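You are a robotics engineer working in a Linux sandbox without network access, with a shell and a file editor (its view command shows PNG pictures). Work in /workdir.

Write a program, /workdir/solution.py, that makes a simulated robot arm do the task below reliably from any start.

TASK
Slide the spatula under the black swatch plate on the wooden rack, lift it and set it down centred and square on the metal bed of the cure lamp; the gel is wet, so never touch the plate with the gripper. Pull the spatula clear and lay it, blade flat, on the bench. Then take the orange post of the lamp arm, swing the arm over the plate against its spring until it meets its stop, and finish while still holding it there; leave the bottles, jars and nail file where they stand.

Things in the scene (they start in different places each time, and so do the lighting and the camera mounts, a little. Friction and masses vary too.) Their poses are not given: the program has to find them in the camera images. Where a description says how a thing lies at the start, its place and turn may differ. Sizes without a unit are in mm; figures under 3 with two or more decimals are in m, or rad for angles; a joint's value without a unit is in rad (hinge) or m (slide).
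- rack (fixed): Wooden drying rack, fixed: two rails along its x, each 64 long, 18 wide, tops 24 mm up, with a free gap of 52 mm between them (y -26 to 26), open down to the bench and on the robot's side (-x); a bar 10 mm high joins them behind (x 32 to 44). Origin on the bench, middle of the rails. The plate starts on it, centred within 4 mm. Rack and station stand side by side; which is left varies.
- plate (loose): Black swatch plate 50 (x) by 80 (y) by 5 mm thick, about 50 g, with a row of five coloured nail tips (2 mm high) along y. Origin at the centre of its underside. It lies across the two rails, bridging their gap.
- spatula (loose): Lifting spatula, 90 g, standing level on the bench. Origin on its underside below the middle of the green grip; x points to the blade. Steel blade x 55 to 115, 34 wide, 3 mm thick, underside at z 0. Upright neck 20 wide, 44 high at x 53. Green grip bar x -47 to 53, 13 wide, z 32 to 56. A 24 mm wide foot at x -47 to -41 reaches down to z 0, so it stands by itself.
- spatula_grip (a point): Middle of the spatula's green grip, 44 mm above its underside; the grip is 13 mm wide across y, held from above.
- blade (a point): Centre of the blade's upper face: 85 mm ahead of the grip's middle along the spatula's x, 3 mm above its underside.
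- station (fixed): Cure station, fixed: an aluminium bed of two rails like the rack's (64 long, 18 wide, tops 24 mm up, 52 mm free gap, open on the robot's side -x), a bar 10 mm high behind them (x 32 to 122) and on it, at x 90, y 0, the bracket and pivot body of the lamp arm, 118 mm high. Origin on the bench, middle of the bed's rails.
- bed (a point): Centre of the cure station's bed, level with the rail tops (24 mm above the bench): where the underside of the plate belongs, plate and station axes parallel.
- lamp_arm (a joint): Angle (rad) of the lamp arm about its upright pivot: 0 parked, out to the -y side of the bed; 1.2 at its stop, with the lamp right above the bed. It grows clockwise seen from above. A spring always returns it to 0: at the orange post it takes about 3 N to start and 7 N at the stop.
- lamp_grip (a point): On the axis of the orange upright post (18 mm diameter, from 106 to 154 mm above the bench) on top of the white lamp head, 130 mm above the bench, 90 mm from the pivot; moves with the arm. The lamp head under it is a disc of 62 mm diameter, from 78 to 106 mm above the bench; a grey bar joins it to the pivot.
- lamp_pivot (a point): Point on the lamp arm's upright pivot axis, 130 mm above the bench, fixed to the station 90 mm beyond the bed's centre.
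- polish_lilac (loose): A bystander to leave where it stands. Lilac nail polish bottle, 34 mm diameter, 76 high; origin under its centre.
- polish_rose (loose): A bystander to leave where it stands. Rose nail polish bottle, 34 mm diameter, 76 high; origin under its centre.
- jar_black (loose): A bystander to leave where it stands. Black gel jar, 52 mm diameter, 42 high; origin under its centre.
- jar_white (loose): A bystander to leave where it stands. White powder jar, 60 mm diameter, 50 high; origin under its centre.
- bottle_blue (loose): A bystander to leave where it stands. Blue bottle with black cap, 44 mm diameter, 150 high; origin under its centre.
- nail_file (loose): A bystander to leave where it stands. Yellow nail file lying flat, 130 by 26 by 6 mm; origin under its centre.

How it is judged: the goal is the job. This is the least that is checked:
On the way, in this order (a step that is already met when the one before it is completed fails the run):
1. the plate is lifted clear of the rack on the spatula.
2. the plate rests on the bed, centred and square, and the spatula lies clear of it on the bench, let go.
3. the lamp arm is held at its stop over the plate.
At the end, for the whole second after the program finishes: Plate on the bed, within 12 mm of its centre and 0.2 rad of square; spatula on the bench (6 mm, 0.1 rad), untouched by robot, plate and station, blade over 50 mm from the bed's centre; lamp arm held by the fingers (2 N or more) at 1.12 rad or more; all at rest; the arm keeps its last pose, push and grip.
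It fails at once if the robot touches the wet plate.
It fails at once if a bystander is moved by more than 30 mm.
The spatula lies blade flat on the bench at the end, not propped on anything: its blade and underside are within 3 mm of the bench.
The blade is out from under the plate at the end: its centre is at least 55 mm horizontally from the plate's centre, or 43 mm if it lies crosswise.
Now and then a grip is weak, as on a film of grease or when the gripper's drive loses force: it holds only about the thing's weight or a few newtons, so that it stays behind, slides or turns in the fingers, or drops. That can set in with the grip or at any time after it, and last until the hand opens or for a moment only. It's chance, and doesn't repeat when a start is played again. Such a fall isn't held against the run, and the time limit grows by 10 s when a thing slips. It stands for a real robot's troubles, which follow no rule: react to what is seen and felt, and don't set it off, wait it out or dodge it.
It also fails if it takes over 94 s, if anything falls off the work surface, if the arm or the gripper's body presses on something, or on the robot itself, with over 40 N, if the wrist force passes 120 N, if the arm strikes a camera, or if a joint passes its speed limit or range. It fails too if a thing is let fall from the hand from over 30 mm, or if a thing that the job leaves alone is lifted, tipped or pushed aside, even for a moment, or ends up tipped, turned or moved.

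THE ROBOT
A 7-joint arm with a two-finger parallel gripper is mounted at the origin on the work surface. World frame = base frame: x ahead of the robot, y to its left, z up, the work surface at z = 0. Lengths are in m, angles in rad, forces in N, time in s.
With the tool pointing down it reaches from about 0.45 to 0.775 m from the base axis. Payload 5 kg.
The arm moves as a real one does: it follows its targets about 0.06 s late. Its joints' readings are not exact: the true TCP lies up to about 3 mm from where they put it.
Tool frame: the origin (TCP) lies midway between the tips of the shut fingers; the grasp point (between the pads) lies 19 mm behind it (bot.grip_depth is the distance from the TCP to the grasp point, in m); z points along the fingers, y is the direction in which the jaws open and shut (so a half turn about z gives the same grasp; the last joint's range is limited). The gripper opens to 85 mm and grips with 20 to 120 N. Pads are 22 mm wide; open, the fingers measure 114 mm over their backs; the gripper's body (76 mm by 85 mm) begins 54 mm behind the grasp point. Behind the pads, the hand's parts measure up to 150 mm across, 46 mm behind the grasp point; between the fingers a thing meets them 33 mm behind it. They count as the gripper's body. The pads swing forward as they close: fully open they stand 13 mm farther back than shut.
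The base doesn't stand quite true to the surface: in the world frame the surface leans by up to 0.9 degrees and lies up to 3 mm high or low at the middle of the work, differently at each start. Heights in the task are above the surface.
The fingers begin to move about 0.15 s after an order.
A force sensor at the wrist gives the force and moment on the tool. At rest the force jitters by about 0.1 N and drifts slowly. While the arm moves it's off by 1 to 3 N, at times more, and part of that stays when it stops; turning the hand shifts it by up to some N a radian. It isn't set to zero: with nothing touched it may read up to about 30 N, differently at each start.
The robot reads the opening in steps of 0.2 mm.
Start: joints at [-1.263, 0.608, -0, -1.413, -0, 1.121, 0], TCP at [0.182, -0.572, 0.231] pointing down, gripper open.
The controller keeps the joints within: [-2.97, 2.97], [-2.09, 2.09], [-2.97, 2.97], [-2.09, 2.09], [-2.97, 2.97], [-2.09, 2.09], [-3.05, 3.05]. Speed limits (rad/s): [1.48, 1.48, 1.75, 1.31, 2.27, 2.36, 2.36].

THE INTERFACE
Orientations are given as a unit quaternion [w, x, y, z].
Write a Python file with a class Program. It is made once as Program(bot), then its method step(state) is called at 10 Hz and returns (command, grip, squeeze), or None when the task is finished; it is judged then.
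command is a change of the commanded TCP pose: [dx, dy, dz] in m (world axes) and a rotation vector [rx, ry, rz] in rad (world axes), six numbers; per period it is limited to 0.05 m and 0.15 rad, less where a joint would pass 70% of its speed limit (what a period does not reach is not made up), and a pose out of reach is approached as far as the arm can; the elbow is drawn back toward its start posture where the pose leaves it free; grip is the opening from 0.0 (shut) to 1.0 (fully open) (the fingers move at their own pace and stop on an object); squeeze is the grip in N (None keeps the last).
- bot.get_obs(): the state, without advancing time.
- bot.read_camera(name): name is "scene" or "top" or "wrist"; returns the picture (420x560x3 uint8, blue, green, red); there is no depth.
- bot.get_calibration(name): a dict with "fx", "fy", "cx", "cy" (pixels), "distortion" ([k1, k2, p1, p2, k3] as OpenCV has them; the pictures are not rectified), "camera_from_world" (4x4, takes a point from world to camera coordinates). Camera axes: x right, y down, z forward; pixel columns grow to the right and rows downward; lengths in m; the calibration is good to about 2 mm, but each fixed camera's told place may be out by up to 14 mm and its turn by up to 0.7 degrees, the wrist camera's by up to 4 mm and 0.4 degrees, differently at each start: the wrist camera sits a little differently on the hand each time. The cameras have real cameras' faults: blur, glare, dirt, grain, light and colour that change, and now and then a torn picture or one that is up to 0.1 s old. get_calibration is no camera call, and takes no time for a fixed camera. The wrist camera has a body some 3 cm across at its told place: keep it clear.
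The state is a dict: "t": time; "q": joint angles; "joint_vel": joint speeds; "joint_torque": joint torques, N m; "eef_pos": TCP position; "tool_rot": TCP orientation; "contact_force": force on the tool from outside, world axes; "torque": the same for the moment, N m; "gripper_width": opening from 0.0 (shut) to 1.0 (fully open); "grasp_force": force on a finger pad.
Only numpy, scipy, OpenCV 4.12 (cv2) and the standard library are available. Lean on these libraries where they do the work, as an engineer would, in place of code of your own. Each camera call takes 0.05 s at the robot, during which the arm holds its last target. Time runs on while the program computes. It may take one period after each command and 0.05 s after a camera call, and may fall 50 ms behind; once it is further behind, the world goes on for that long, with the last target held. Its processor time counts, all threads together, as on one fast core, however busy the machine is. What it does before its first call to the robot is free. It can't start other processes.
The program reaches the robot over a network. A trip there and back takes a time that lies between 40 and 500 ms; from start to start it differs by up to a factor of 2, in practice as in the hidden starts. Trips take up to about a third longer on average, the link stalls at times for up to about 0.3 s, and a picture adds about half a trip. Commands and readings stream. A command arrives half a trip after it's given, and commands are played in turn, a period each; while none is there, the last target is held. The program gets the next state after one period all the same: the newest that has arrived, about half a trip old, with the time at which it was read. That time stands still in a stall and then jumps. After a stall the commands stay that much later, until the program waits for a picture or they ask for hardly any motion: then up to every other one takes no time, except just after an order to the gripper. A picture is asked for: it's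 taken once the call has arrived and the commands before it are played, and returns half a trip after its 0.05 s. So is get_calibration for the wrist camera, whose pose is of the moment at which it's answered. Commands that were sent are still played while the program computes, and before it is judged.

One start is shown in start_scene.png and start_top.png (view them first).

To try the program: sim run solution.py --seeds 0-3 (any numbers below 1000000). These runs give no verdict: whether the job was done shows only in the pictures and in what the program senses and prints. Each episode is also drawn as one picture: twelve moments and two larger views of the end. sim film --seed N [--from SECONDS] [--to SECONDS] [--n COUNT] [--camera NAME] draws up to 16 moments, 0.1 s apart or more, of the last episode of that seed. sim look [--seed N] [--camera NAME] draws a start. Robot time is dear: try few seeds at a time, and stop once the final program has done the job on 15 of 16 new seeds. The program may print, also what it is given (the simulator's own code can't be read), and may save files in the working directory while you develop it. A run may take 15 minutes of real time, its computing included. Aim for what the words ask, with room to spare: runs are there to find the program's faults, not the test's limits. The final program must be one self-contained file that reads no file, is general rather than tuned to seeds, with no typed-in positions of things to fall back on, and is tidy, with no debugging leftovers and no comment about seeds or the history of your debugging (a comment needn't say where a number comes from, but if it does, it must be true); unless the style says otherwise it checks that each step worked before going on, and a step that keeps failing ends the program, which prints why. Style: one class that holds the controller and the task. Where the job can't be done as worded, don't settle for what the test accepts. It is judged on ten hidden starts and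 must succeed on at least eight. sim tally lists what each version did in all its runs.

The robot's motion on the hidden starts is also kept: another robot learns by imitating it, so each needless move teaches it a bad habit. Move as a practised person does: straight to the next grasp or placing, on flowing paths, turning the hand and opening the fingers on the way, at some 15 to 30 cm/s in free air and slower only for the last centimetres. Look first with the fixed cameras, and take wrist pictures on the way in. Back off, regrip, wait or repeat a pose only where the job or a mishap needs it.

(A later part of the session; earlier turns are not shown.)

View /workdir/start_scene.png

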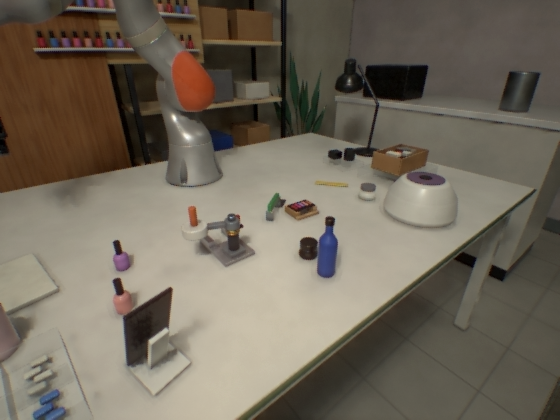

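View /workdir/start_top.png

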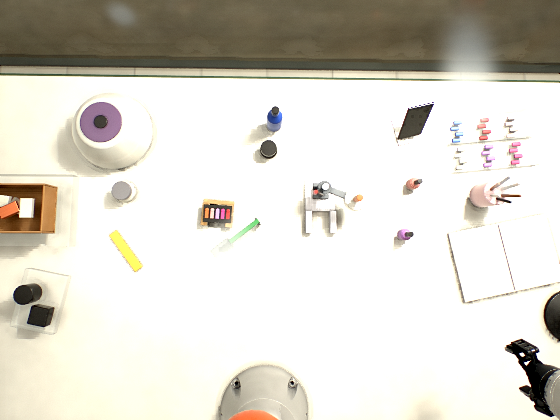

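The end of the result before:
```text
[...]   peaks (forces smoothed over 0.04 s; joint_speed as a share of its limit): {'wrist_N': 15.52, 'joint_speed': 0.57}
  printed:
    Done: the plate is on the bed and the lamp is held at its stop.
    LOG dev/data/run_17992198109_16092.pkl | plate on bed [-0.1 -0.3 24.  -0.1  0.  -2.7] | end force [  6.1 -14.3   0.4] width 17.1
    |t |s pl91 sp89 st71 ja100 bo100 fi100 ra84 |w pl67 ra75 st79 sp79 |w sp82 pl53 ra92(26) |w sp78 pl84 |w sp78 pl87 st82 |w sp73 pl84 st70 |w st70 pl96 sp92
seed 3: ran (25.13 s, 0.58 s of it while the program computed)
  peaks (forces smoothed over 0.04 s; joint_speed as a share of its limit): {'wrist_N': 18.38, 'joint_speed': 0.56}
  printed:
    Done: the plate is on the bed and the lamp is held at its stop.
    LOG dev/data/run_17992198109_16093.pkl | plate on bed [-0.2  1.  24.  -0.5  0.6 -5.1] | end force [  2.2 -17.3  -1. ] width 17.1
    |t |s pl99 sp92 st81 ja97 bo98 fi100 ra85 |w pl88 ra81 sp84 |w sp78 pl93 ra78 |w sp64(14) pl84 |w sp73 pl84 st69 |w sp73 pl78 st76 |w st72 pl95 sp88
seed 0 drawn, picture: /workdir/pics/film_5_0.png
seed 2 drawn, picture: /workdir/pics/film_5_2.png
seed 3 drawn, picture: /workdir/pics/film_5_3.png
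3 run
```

View /workdir/pics/film_5_0.png

```bash
cd /workdir; python3 dev/show.py 16092 pics; cp dev/m.png dev/m0.png;  python3 dev/show.py 16091 pics; python3 dev/show.py 16091 trace 0 30 | awk 'NR%2==0' | cut -c1-170
```

View /workdir/dev/m.png

View /workdir/dev/m0.png

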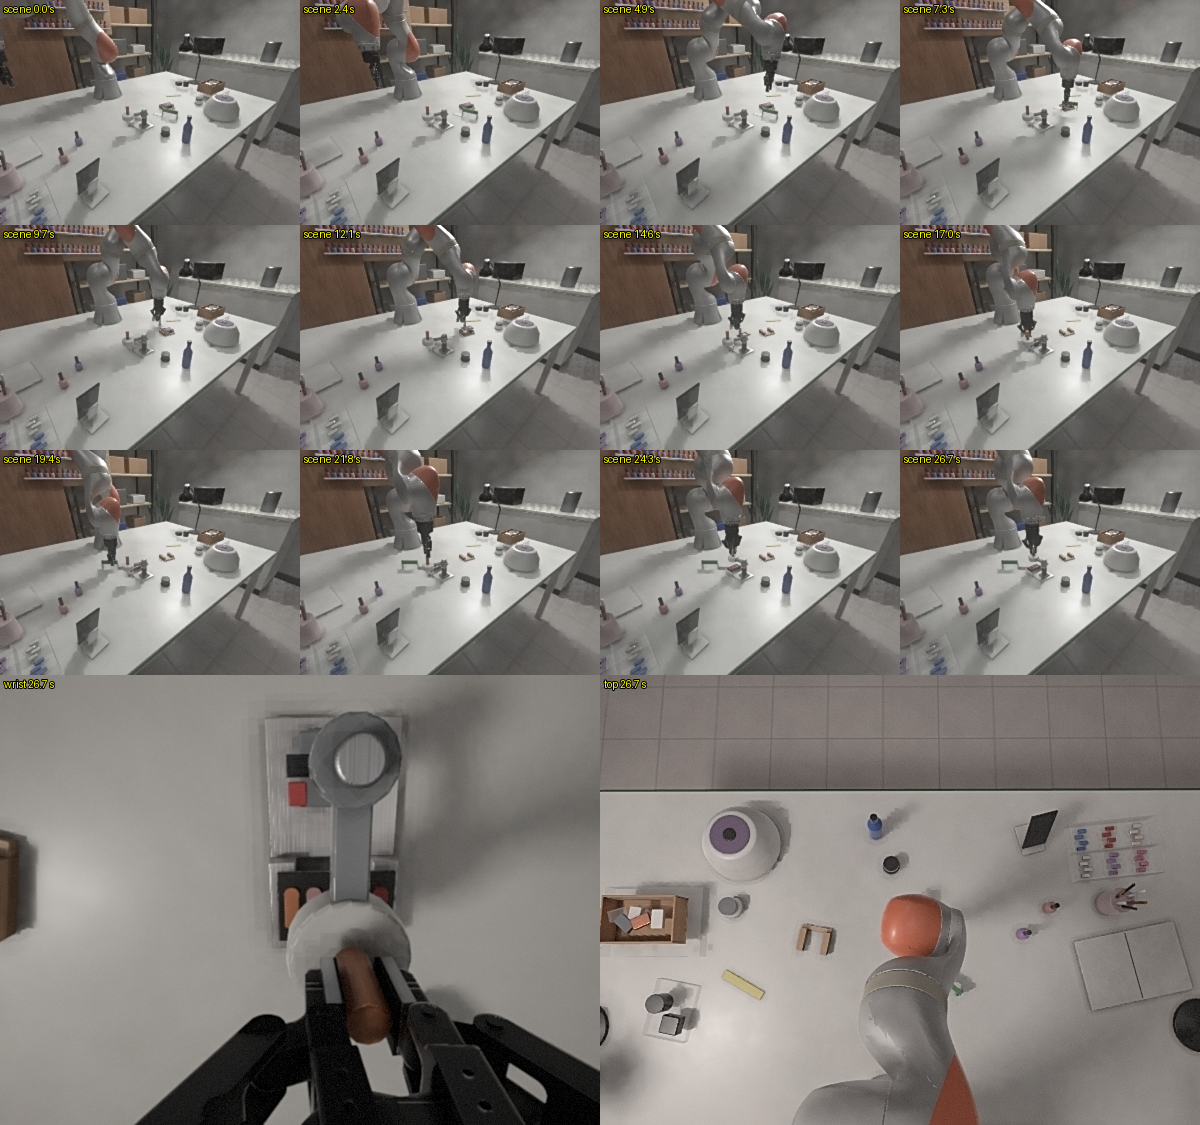

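```text
0.96 [ 181.8 -571.8  231.3] cmd-meas [ 5.6  9.9 -0. ] F [-0.1 -0.1  0.3] M [29.3 -0.7  9.5] w 85.0 g 0 cpu 0.00 take_s/approa/follow
1.16 [ 183.8 -568.1  231.2] cmd-meas [25.  44.1 -0.2] F [-0.8 -1.6 -0.1] M [20.8  1.9  8.9] w 83.6 g 0 cpu 0.00 take_s/approa/follow
1.36 [ 199.  -541.4  231.1] cmd-meas [36.8 65.2 -0.5] F [-1.1  0.3 -1. ] M [23.4  4.5  8.9] w 56.3 g 0 cpu 0.00 take_s/approa/follow
1.55 [ 224.2 -497.2  230.9] cmd-meas [38.7 68.8 -0.9] F [-0.4  0.7  0.1] M [32.5 -0.6  8.9] w 35.9 g 0 cpu 0.00 take_s/approa/follow
1.76 [ 252.4 -447.4  230.3] cmd-meas [37.5 66.7 -1.1] F [-0.3  0.4 -1.2] M [32.7 -1.3  9.1] w 35.9 g 0 cpu 0.00 take_s/approa/follow
1.96 [ 279.4 -399.6  229.5] cmd-meas [37.5 66.7 -1.4] F [ 1.  -1.2 -0.2] M [34.8 -1.4  8.5] w 35.9 g 0 cpu 0.00 take_s/approa/follow
2.16 [ 306.4 -351.8  228.6] cmd-meas [37.5 66.7 -1.7] F [-0.6 -0.1 -0.6] M [34.5 -3.9  8. ] w 35.9 g 0 cpu 0.00 take_s/approa/follow
2.36 [ 333.5 -304.   227.4] cmd-meas [37.5 66.7 -2.1] F [-0.5 -0.  -0.6] M [37.3 -2.2  9.8] w 35.9 g 0 cpu 0.00 take_s/approa/follow
2.56 [ 360.5 -256.2  225.9] cmd-meas [37.5 66.7 -2.5] F [ 0.2 -0.4  0.5] M [37.3 -4.9  7.8] w 35.9 g 0 cpu 0.00 take_s/approa/follow
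2.75 [ 386.4 -210.4  224.3] cmd-meas [38.7 68.7 -3.1] F [ 0.9  0.5 -1.2] M [37.2 -5.7  8.6] w 35.9 g 0 cpu 0.00 take_s/approa/follow
2.95 [ 413.4 -162.7  222.2] cmd-meas [38.7 68.7 -3.7] F [ 0.9 -0.4  0.7] M [39.4 -6.8  8.7] w 35.9 g 0 cpu 0.00 take_s/approa/follow
3.16 [ 441.5 -113.   219.6] cmd-meas [37.5 66.7 -4.4] F [-0.  -0.7 -0.7] M [39.9 -8.   8. ] w 35.9 g 0 cpu 0.00 take_s/approa/follow
3.36 [468.5 -65.3 216.6] cmd-meas [37.5 66.6 -5.5] F [ 0.2 -2.  -0.6] M [40.5 -6.5  8.1] w 35.9 g 0 cpu 0.00 take_s/approa/follow
3.55 [494.3 -19.6 213. ] cmd-meas [38.5 68.5 -7.5] F [ 0.9 -1.6 -1.1] M [41.1 -9.   7.5] w 35.9 g 0 cpu 0.00 take_s/approa/follow
3.75 [521.3  28.1 208.1] cmd-meas [ 38.1  67.7 -11.7] F [ 0.4 -0.7 -0.4] M [ 40.9 -10.6   7.3] w 35.9 g 0 cpu 0.00 take_s/approa/follow
3.96 [549.2  77.3 200.7] cmd-meas [ 29.9  53.2 -18.1] F [ 0.3 -0.   0. ] M [ 42.8 -11.6   6.9] w 35.9 g 0 cpu 0.00 take_s/approa/follow
4.16 [572.7 119.3 188. ] cmd-meas [ 11.1  19.7 -10.7] F [ 1.4 -1.2 -0.6] M [ 51.2 -17.4   6.2] w 35.9 g 0 cpu 0.00 take_s/approa/follow
4.36 [583.  137.9 178.2] cmd-meas [ 0.9  1.1 -0.9] F [ 0.8  0.1 -1.5] M [ 48.7 -16.8   5.4] w 35.9 g 0 cpu 0.00 take_s/approa/look
4.90 [583.8 139.  177.3] cmd-meas [ -0.9   0.3 -10.4] F [ 0.1  0.1 -0.2] M [ 41.7 -15.2   5.5] w 35.9 g 0 cpu 0.00 take_s/follow
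5.10 [583.6 139.2 172.9] cmd-meas [ -3.2   1.1 -45.4] F [-0.5  0.2  0.7] M [ 42.8 -14.6   7.6] w 35.9 g 0 cpu 0.00 take_s/follow
5.28 [581.8 139.9 147.5] cmd-meas [ -2.    0.7 -68.7] F [ 0.9 -0.5  1.4] M [ 41.1 -15.2   8.2] w 35.9 g 0 cpu 0.00 take_s/follow
5.50 [579.9 140.7  95.6] cmd-meas [ -0.1   0.1 -51.1] F [-0.8 -0.4 -0.1] M [ 43.8 -15.9   6.4] w 35.9 g 0 cpu 0.00 take_s/follow
5.70 [579.7 140.7  54.5] cmd-meas [  0.2   0.1 -24. ] F [ 0.1 -0.2 -0.6] M [ 40.3 -14.6   7.7] w 35.9 g 0 cpu 0.00 take_s/follow
5.90 [579.7 140.7  34. ] cmd-meas [ 0.2  0.  -6.4] F [ 0.1 -0.7 -0. ] M [ 40.5 -13.8   7.7] w 35.9 g 0 cpu 0.00 take_s/follow
6.10 [579.8 140.7  27.9] cmd-meas [ 0.1  0.  -0.4] F [ 0.2  0.8 -0.3] M [ 42.7 -15.    7.2] w 35.9 g 0 cpu 0.00 take_s/close/wait
6.29 [579.9 140.8  27.5] cmd-meas [ 0. -0.  0.] F [ 0.2  0.3 -0.2] M [ 42.4 -14.7   7.4] w 34.6 g 0 cpu 0.00 take_s/close/wait
6.50 [580.  140.8  27.6] cmd-meas [-0.1 -0.   0.5] F [0.3 0.9 3.2] M [ 50.8 -10.    3.7] w 12.7 g 25 cpu 0.09 scoop/follow
6.70 [579.9 140.8  27.7] cmd-meas [-0.6  0.4  8.5] F [ 0.4  0.6 -1.3] M [ 42.6 -14.    6.9] w 12.7 g 25 cpu 0.00 scoop/follow
6.89 [579.7 140.8  31.4] cmd-meas [-11.3   8.9  22.8] F [ 0.3  0.  -1.1] M [ 41.5 -14.    7.5] w 12.7 g 25 cpu 0.00 scoop/follow
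7.09 [575.1 144.5  45.7] cmd-meas [-33.6  23.8  24.5] F [ 1.  -0.4 -0.9] M [ 35.2 -21.3   6.1] w 12.7 g 25 cpu 0.00 scoop/follow
7.29 [554.2 159.8  64.1] cmd-meas [-39.7  25.1  14. ] F [-0.1 -0.4 -1.1] M [ 38.  -13.6   8.2] w 12.7 g 25 cpu 0.00 scoop/follow
7.49 [525.9 178.2  75.3] cmd-meas [-35.8  20.7   6.9] F [-0.4  1.5  0.5] M [41.3 -7.1  8.5] w 12.7 g 25 cpu 0.00 scoop/follow
7.68 [501.6 192.4  80.4] cmd-meas [-34.5  19.1   3.9] F [-1.3  0.7 -0.6] M [38.3 -5.3 11. ] w 12.7 g 25 cpu 0.00 scoop/follow
7.89 [477.  206.1  83.5] cmd-meas [-31.9  16.9   1.4] F [ 0.6  1.8 -0.4] M [35.6 -3.7  9.3] w 12.7 g 25 cpu 0.00 scoop/follow
8.10 [453.7 218.6  84.8] cmd-meas [-29.5  15.   -0.7] F [-0.1  1.2 -0.5] M [32.5 -2.4 10.3] w 12.7 g 25 cpu 0.00 scoop/follow
8.28 [434.1 228.6  84.6] cmd-meas [-29.8  14.4  -2.8] F [ 0.   1.2 -1.3] M [28.8 -1.   9.2] w 12.7 g 25 cpu 0.00 scoop/follow
8.50 [412.  239.4  82.8] cmd-meas [-26.1  11.6  -5.5] F [-0.8  1.5 -0.9] M [26.2 -1.8  6.8] w 12.7 g 25 cpu 0.00 scoop/follow
8.70 [393.  248.1  79.3] cmd-meas [-22.1   7.6 -11. ] F [-1.2  0.3 -0.3] M [24.3 -1.8  5.6] w 12.7 g 25 cpu 0.00 scoop/follow
8.89 [376.9 254.3  73.1] cmd-meas [-11.3  -0.9 -19.6] F [-2.1  0.6 -0.5] M [23.2 -0.6  4.7] w 12.7 g 25 cpu 0.00 scoop/follow
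9.10 [366.6 254.7  59.3] cmd-meas [ -0.8  -3.5 -11.6] F [-2.6  0.9 -1.3] M [16.9 -1.4  3.7] w 12.7 g 25 cpu 0.00 scoop/follow
9.30 [365.6 251.6  48.7] cmd-meas [ 0.3 -0.4 -1. ] F [-1.5  0.2 -1.8] M [14.9 -7.3  1.6] w 12.7 g 25 cpu 0.00 scoop/check/look
9.80 [365.9 251.2  47.7] cmd-meas [ 1.2 -0.8 -2.5] F [-0.1 -0.  -0.1] M [15.1 -7.4 -0.7] w 12.7 g 25 cpu 0.00 scoop/lift_p/follow
10.00 [366.3 250.9  46.5] cmd-meas [ 9.4 -3.1 -6. ] F [-0.6 -0.   0.2] M [14.9 -5.6  0.1] w 12.7 g 25 cpu 0.00 scoop/lift_p/follow
10.19 [371.4 248.8  42.2] cmd-meas [19.5 -3.8 -2.5] F [-1.1  0.7  0.3] M [16.1 -3.5  0.4] w 12.7 g 25 cpu 0.00 scoop/lift_p/follow
10.40 [385.3 245.9  39.7] cmd-meas [21.2 -3.5 -0.1] F [-0.8  0.5  0.2] M [18.  -9.2  1.7] w 12.7 g 25 cpu 0.00 scoop/lift_p/follow
10.60 [401.  243.3  39.6] cmd-meas [19.4 -3.2 -0.1] F [ 0.1 -0.4  0.5] M [16.8 -8.4  1.2] w 12.7 g 25 cpu 0.00 scoop/lift_p/follow
10.79 [415.3 240.9  39.6] cmd-meas [14.1 -2.3  0.3] F [-1.2 -0.9  0.5] M [14.8 -9.9  0.2] w 12.7 g 25 cpu 0.00 scoop/lift_p/follow
11.00 [426.8 239.   39.6] cmd-meas [ 6.6 -1.1  4.3] F [ 0.2 -0.1 -0.5] M [ 15.6 -11.2  -0.5] w 12.7 g 25 cpu 0.00 scoop/lift_p/follow
11.20 [432.4 238.1  42. ] cmd-meas [ 1.2 -0.2  9.6] F [-0.7  0.2 -0.6] M [ 15.3 -10.1  -0.3] w 12.7 g 25 cpu 0.00 scoop/lift_p/follow
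11.40 [433.7 237.9  48.4] cmd-meas [ 0.   0.  10.7] F [-0.4 -0.3 -0.3] M [14.7 -9.3  0.7] w 12.7 g 25 cpu 0.00 scoop/lift_p/follow
11.59 [433.7 237.8  55.9] cmd-meas [0.  0.  7.2] F [-0.4  0.3 -0.1] M [17.6 -6.8  0.6] w 12.7 g 24 cpu 0.00 scoop/lift_p/follow
11.80 [433.8 237.8  62.1] cmd-meas [-0.   0.   1.4] F [ 0.   0.  -0.1] M [15.9 -7.6 -0.8] w 12.7 g 24 cpu 0.00 scoop/lift_p/check/look
12.00 [433.8 237.8  63.5] cmd-meas [-0.1 -1.   0.8] F [0.2 0.2 0.1] M [15.8 -7.6 -0.3] w 12.7 g 24 cpu 0.10 delive/follow
12.52 [433.7 237.5  63.6] cmd-meas [ -1.2 -14.    7.4] F [ 0.1  0.9 -0.3] M [17.6 -8.4 -0.9] w 12.7 g 24 cpu 0.00 delive/follow
12.72 [433.1 230.7  67.7] cmd-meas [ -3.  -35.7  10.6] F [-0.2  1.5  0.4] M [25.2 -7.6  0.7] w 12.7 g 24 cpu 0.00 delive/follow
12.92 [431.3 208.3  75.6] cmd-meas [ -3.8 -44.6   5.5] F [-0.2  0.3  0.3] M [19.1 -7.2 -0.1] w 12.7 g 25 cpu 0.00 delive/follow
13.12 [428.6 176.1  80.3] cmd-meas [ -3.8 -43.8   1.6] F [-0.6  0.1  1.5] M [15.2 -8.2 -1.3] w 12.7 g 25 cpu 0.00 delive/follow
13.32 [426.  144.6  81.7] cmd-meas [ -3.8 -43.8  -0.8] F [ 0.1 -0.3  0.5] M [15.8 -6.  -0.7] w 12.7 g 25 cpu 0.00 delive/follow
13.51 [423.5 115.8  81.5] cmd-meas [ -4.  -46.3  -3.7] F [-0.6  1.1  0.3] M [16.8 -8.1 -2.3] w 12.7 g 25 cpu 0.00 delive/follow
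13.72 [420.6  81.8  79.3] cmd-meas [ -3.5 -40.6  -9.1] F [-1.   0.6  0.2] M [15.6 -9.6 -0.3] w 12.7 g 25 cpu 0.00 delive/follow
13.92 [418.2  52.7  74.1] cmd-meas [ -2.2 -24.7 -11. ] F [-1.3 -1.5  0.5] M [ 7.7 -9.2 -1.8] w 12.7 g 25 cpu 0.00 delive/follow
14.12 [416.3  31.2  65.3] cmd-meas [-0.4 -4.2 -3. ] F [-0.5 -0.7  0.2] M [ 6.8 -8.4 -1.5] w 12.7 g 25 cpu 0.00 delive/check/look
14.32 [415.9  27.   62.3] cmd-meas [ 0.4 -1.3 -0. ] F [ 0.  -0.  -0.5] M [13.9 -8.5 -0.2] w 12.7 g 25 cpu 0.07 delive/follow
14.78 [416.   26.6  62.3] cmd-meas [  4.6 -16.9  -0.4] F [ 0.2  0.2 -0.2] M [17.1 -9.7 -2.3] w 12.7 g 25 cpu 0.00 delive/follow
14.97 [418.4  18.2  62. ] cmd-meas [ 10.6 -39.2  -1. ] F [-0.7  1.5  0.2] M [23.9 -6.5 -2.3] w 12.7 g 25 cpu 0.00 delive/follow
15.18 [426.   -9.6  61.3] cmd-meas [ 10.5 -38.8  -2.2] F [0.1 0.9 0.1] M [15.7 -9.3 -2.4] w 12.7 g 24 cpu 0.00 delive/follow
15.38 [434.2 -39.8  60. ] cmd-meas [  5.  -18.7  -6.5] F [ 0.6 -1.3  0.1] M [10.  -8.5 -0.9] w 12.7 g 24 cpu 0.00 delive/follow
15.57 [438.5 -56.1  56.4] cmd-meas [  0.8  -3.  -10.6] F [ 0.9 -1.7 -0. ] M [  5.2 -12.   -1.8] w 12.7 g 24 cpu 0.00 delive/follow
15.78 [439.3 -59.1  48.9] cmd-meas [-0.   0.1 -9.3] F [ 0.3  0.3 -0.6] M [14.4 -9.3 -2.1] w 12.7 g 24 cpu 0.00 delive/follow
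15.97 [439.3 -59.   41.7] cmd-meas [-0.   0.  -3.7] F [ 0.1  0.6 -0.1] M [ 15.  -11.4  -1.7] w 12.7 g 25 cpu 0.00 delive/follow
16.17 [439.3 -59.   38.3] cmd-meas [ 0.   0.  -0.3] F [0. 0. 0.] M [ 15.1 -10.4  -3. ] w 12.7 g 25 cpu 0.00 delive/check/look
16.82 [439.3 -59.   38. ] cmd-meas [-4.6 -0.4  0.7] F [ 0.1 -0.2 -0. ] M [ 16.4 -11.1  -1.4] w 12.7 g 25 cpu 0.00 lay_do/follow
17.02 [437.6 -59.2  38.3] cmd-meas [-20.9  -2.    3.5] F [ 0.4 -0.1  0.5] M [ 16.3 -15.6  -1. ] w 12.7 g 25 cpu 0.00 lay_do/follow
17.23 [424.9 -60.4  40.4] cmd-meas [-30.9  -3.7   5.3] F [ 0.9 -0.8 -0.6] M [ 13.9 -20.2  -2.8] w 12.7 g 25 cpu 0.00 lay_do/follow
17.43 [402.  -62.8  44.3] cmd-meas [-23.6 -20.1   4.1] F [-0.2 -0.5 -1. ] M [ 16.  -25.4  -5.1] w 12.7 g 25 cpu 0.00 lay_do/follow
17.63 [382.8 -73.5  47.6] cmd-meas [ -6.7 -55.5   1.3] F [ 0.   2.2 -0.9] M [ 23.8 -29.   -6.5] w 12.7 g 25 cpu 0.00 lay_do/follow
17.83 [ 376.2 -111.1   48.8] cmd-meas [  3.3 -55.7  -0.5] F [0.4 1.  0.2] M [ 21.5 -33.6  -7.3] w 12.7 g 25 cpu 0.00 lay_do/follow
18.02 [ 378.1 -154.8   48.6] cmd-meas [  6.5 -14.3  -1.8] F [-0.9 -2.3 -0.6] M [  5.9 -32.8  -5.4] w 12.7 g 25 cpu 0.00 lay_do/follow
18.22 [ 382.2 -171.8   47.6] cmd-meas [ 6.9 21.9 -5.7] F [-0.9 -4.2 -0.1] M [  3.3 -27.3  -3.8] w 12.7 g 25 cpu 0.00 lay_do/follow
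18.43 [ 387.6 -157.4   44. ] cmd-meas [  3.3  19.1 -10.3] F [-0.8 -1.1  0.8] M [ 16.3 -24.4  -6.6] w 12.7 g 25 cpu 0.00 lay_do/follow
18.63 [ 390.5 -141.3   36.9] cmd-meas [ 0.5  3.8 -7.3] F [-0.2  0.4 -0.7] M [ 21.6 -24.1  -7. ] w 12.7 g 25 cpu 0.00 lay_do/follow
18.83 [ 391.  -137.4   30.6] cmd-meas [ 0.  -0.  -1.4] F [-0.1 -0.4 -0.4] M [ 16.8 -22.4  -6.4] w 12.7 g 25 cpu 0.00 lay_do/releas/wait
19.02 [ 391.  -137.5   29.2] cmd-meas [ 0. -0.  0.] F [ 0.5 -1.5 -0.4] M [ 14.1 -23.5  -7.2] w 12.7 g 25 cpu 0.00 lay_do/releas/wait
19.23 [ 391.  -137.5   29.2] cmd-meas [-0.   0.   1.3] F [ 0.4 -1.1  1.2] M [ 13.6 -24.   -9. ] w 28.2 g 0 cpu 0.01 follow
19.43 [ 391.  -137.5   29.5] cmd-meas [ 0.7 -0.  17.6] F [ 0.3 -1.   0.7] M [ 14.3 -22.7  -8. ] w 35.9 g 0 cpu 0.00 follow
19.62 [ 391.1 -137.5   37.6] cmd-meas [10.7 -0.  45.4] F [-0.1 -0.3 -0.7] M [ 15.9 -20.4  -7.7] w 42.0 g 0 cpu 0.00 follow
19.83 [ 396.  -137.6   67.5] cmd-meas [35.4  0.6 55.1] F [-1.7 -1.4 -0.9] M [ 15.9 -16.7  -6.6] w 42.0 g 0 cpu 0.00 follow
20.03 [ 418.  -137.5  107.2] cmd-meas [55.9  1.3 46.1] F [-1.3 -1.3  0.5] M [ 15.3 -15.3  -6.9] w 42.0 g 0 cpu 0.00 follow
20.23 [ 454.7 -136.8  141.1] cmd-meas [65.6  1.9 30.1] F [-1.6 -1.   1.4] M [ 13.7 -20.1  -7.4] w 42.0 g 0 cpu 0.00 follow
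20.43 [ 502.1 -135.5  165.4] cmd-meas [54.7  1.8 13. ] F [-0.3 -0.7  1.9] M [ 16.  -24.2  -8. ] w 42.0 g 0 cpu 0.00 follow
20.63 [ 544.8 -134.2  176.5] cmd-meas [21.5  0.8  3. ] F [ 1.5 -2.2  0.5] M [ 16.7 -31.8  -8.1] w 42.0 g 0 cpu 0.00 follow
20.82 [ 564.2 -133.4  179.3] cmd-meas [2.  0.  0.2] F [ 1.6 -1.5  1. ] M [ 16.6 -33.7  -6.6] w 42.0 g 0 cpu 0.00 check/look
21.36 [ 566.3 -133.4  179.5] cmd-meas [-0.2  0.2 -7.3] F [0.2 0.  0. ] M [ 17.5 -24.   -8.6] w 42.0 g 0 cpu 0.00 follow
21.56 [ 566.3 -133.4  176.3] cmd-meas [ -0.7   0.4 -25.8] F [0.3 0.2 0.2] M [ 16.9 -26.3  -8.9] w 42.0 g 0 cpu 0.00 follow
21.76 [ 565.8 -133.1  159.8] cmd-meas [ -0.4   0.3 -30.1] F [0.9 0.8 1.9] M [ 18.1 -26.9  -9. ] w 42.0 g 0 cpu 0.00 follow
21.94 [ 565.5 -132.9  139. ] cmd-meas [ -0.1   0.2 -19.8] F [0.8 0.8 0.4] M [ 18.7 -23.9  -7.7] w 42.0 g 0 cpu 0.00 follow
22.16 [ 565.3 -132.8  121.9] cmd-meas [ 0.1  0.  -3.6] F [ 0.   0.2 -1. ] M [ 14.9 -26.7  -7.3] w 42.0 g 0 cpu 0.00 close/wait
22.36 [ 565.3 -132.8  118.3] cmd-meas [0.1 0.1 0.1] F [0.4 0.4 0.2] M [ 17.8 -24.6  -8.5] w 42.0 g 0 cpu 0.00 close/wait
22.55 [ 565.4 -132.8  118.3] cmd-meas [0.  0.1 0. ] F [ 0.4  0.1 -0. ] M [ 17.8 -25.7  -8.3] w 27.6 g 0 cpu 0.00 close/wait
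22.75 [ 565.7 -132.9  118.4] cmd-meas [-4.1  1.7 -0.1] F [ 3.5 -1.5 -0. ] M [-18.2 -97.1  -6.4] w 17.1 g 31 cpu 0.00 follow
22.96 [ 564.2 -132.4  118.4] cmd-meas [-16.5   7.9   0.1] F [ 2.8 -3.5 -0.6] M [-57.8 -87.6  -4.6] w 17.1 g 31 cpu 0.00 follow
23.16 [ 554.  -128.5  118.4] cmd-meas [-22.2  15.1   0.2] F [ -0.7 -10.3   0.7] M [-201.3  -19.3   -1.4] w 17.1 g 31 cpu 0.00 follow
23.35 [ 538.3 -119.6  118.5] cmd-meas [-19.7  20.5   0.3] F [ -2.7 -12.3   0.9] M [-238.7   39.5   -4.6] w 17.1 g 31 cpu 0.00 follow
23.56 [ 523.1 -106.   118.7] cmd-meas [-14.3  23.5   0.3] F [ -4.5 -12.5   2. ] M [-240.1   98.4   -4.9] w 17.1 g 31 cpu 0.00 follow
23.76 [511.8 -90.1 118.8] cmd-meas [-8.5 22.2  0.3] F [ -7.7 -11.    4.4] M [-217.8  138.5   -8.3] w 17.1 g 31 cpu 0.00 follow
23.96 [505.1 -75.  119. ] cmd-meas [-3.7 16.1  0.2] F [ -3.2 -10.4   1.1] M [-178.7   77.3  -13.3] w 17.1 g 31 cpu 0.00 follow
24.06 [503.4 -69.4 119. ] cmd-meas [-2.6 14.4  0.2] F [-2.7 -7.4 -1.1] M [-145.2   37.5  -11.8] w 17.1 g 31 cpu 0.00 follow
24.35 [501.4 -59.4 119.2] cmd-meas [-0.7  4.8  0. ] F [ 1.3 -8.1 -1.8] M [-137.6  -24.5  -16.2] w 17.1 g 30 cpu 0.00 settle
24.56 [501.  -56.3 119.2] cmd-meas [-0.4  2.3  0. ] F [ 2.2 -7.2 -1.9] M [-132.9  -46.4  -15.9] w 17.1 g 30 cpu 0.00 
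25.07 [500.9 -55.1 119.2] cmd-meas [-0.2  1.1  0. ] F [  2.8 -10.   -3.1] M [-182.8  -57.2  -10.5] w 17.1 g 30 cpu 0.00 settle
```

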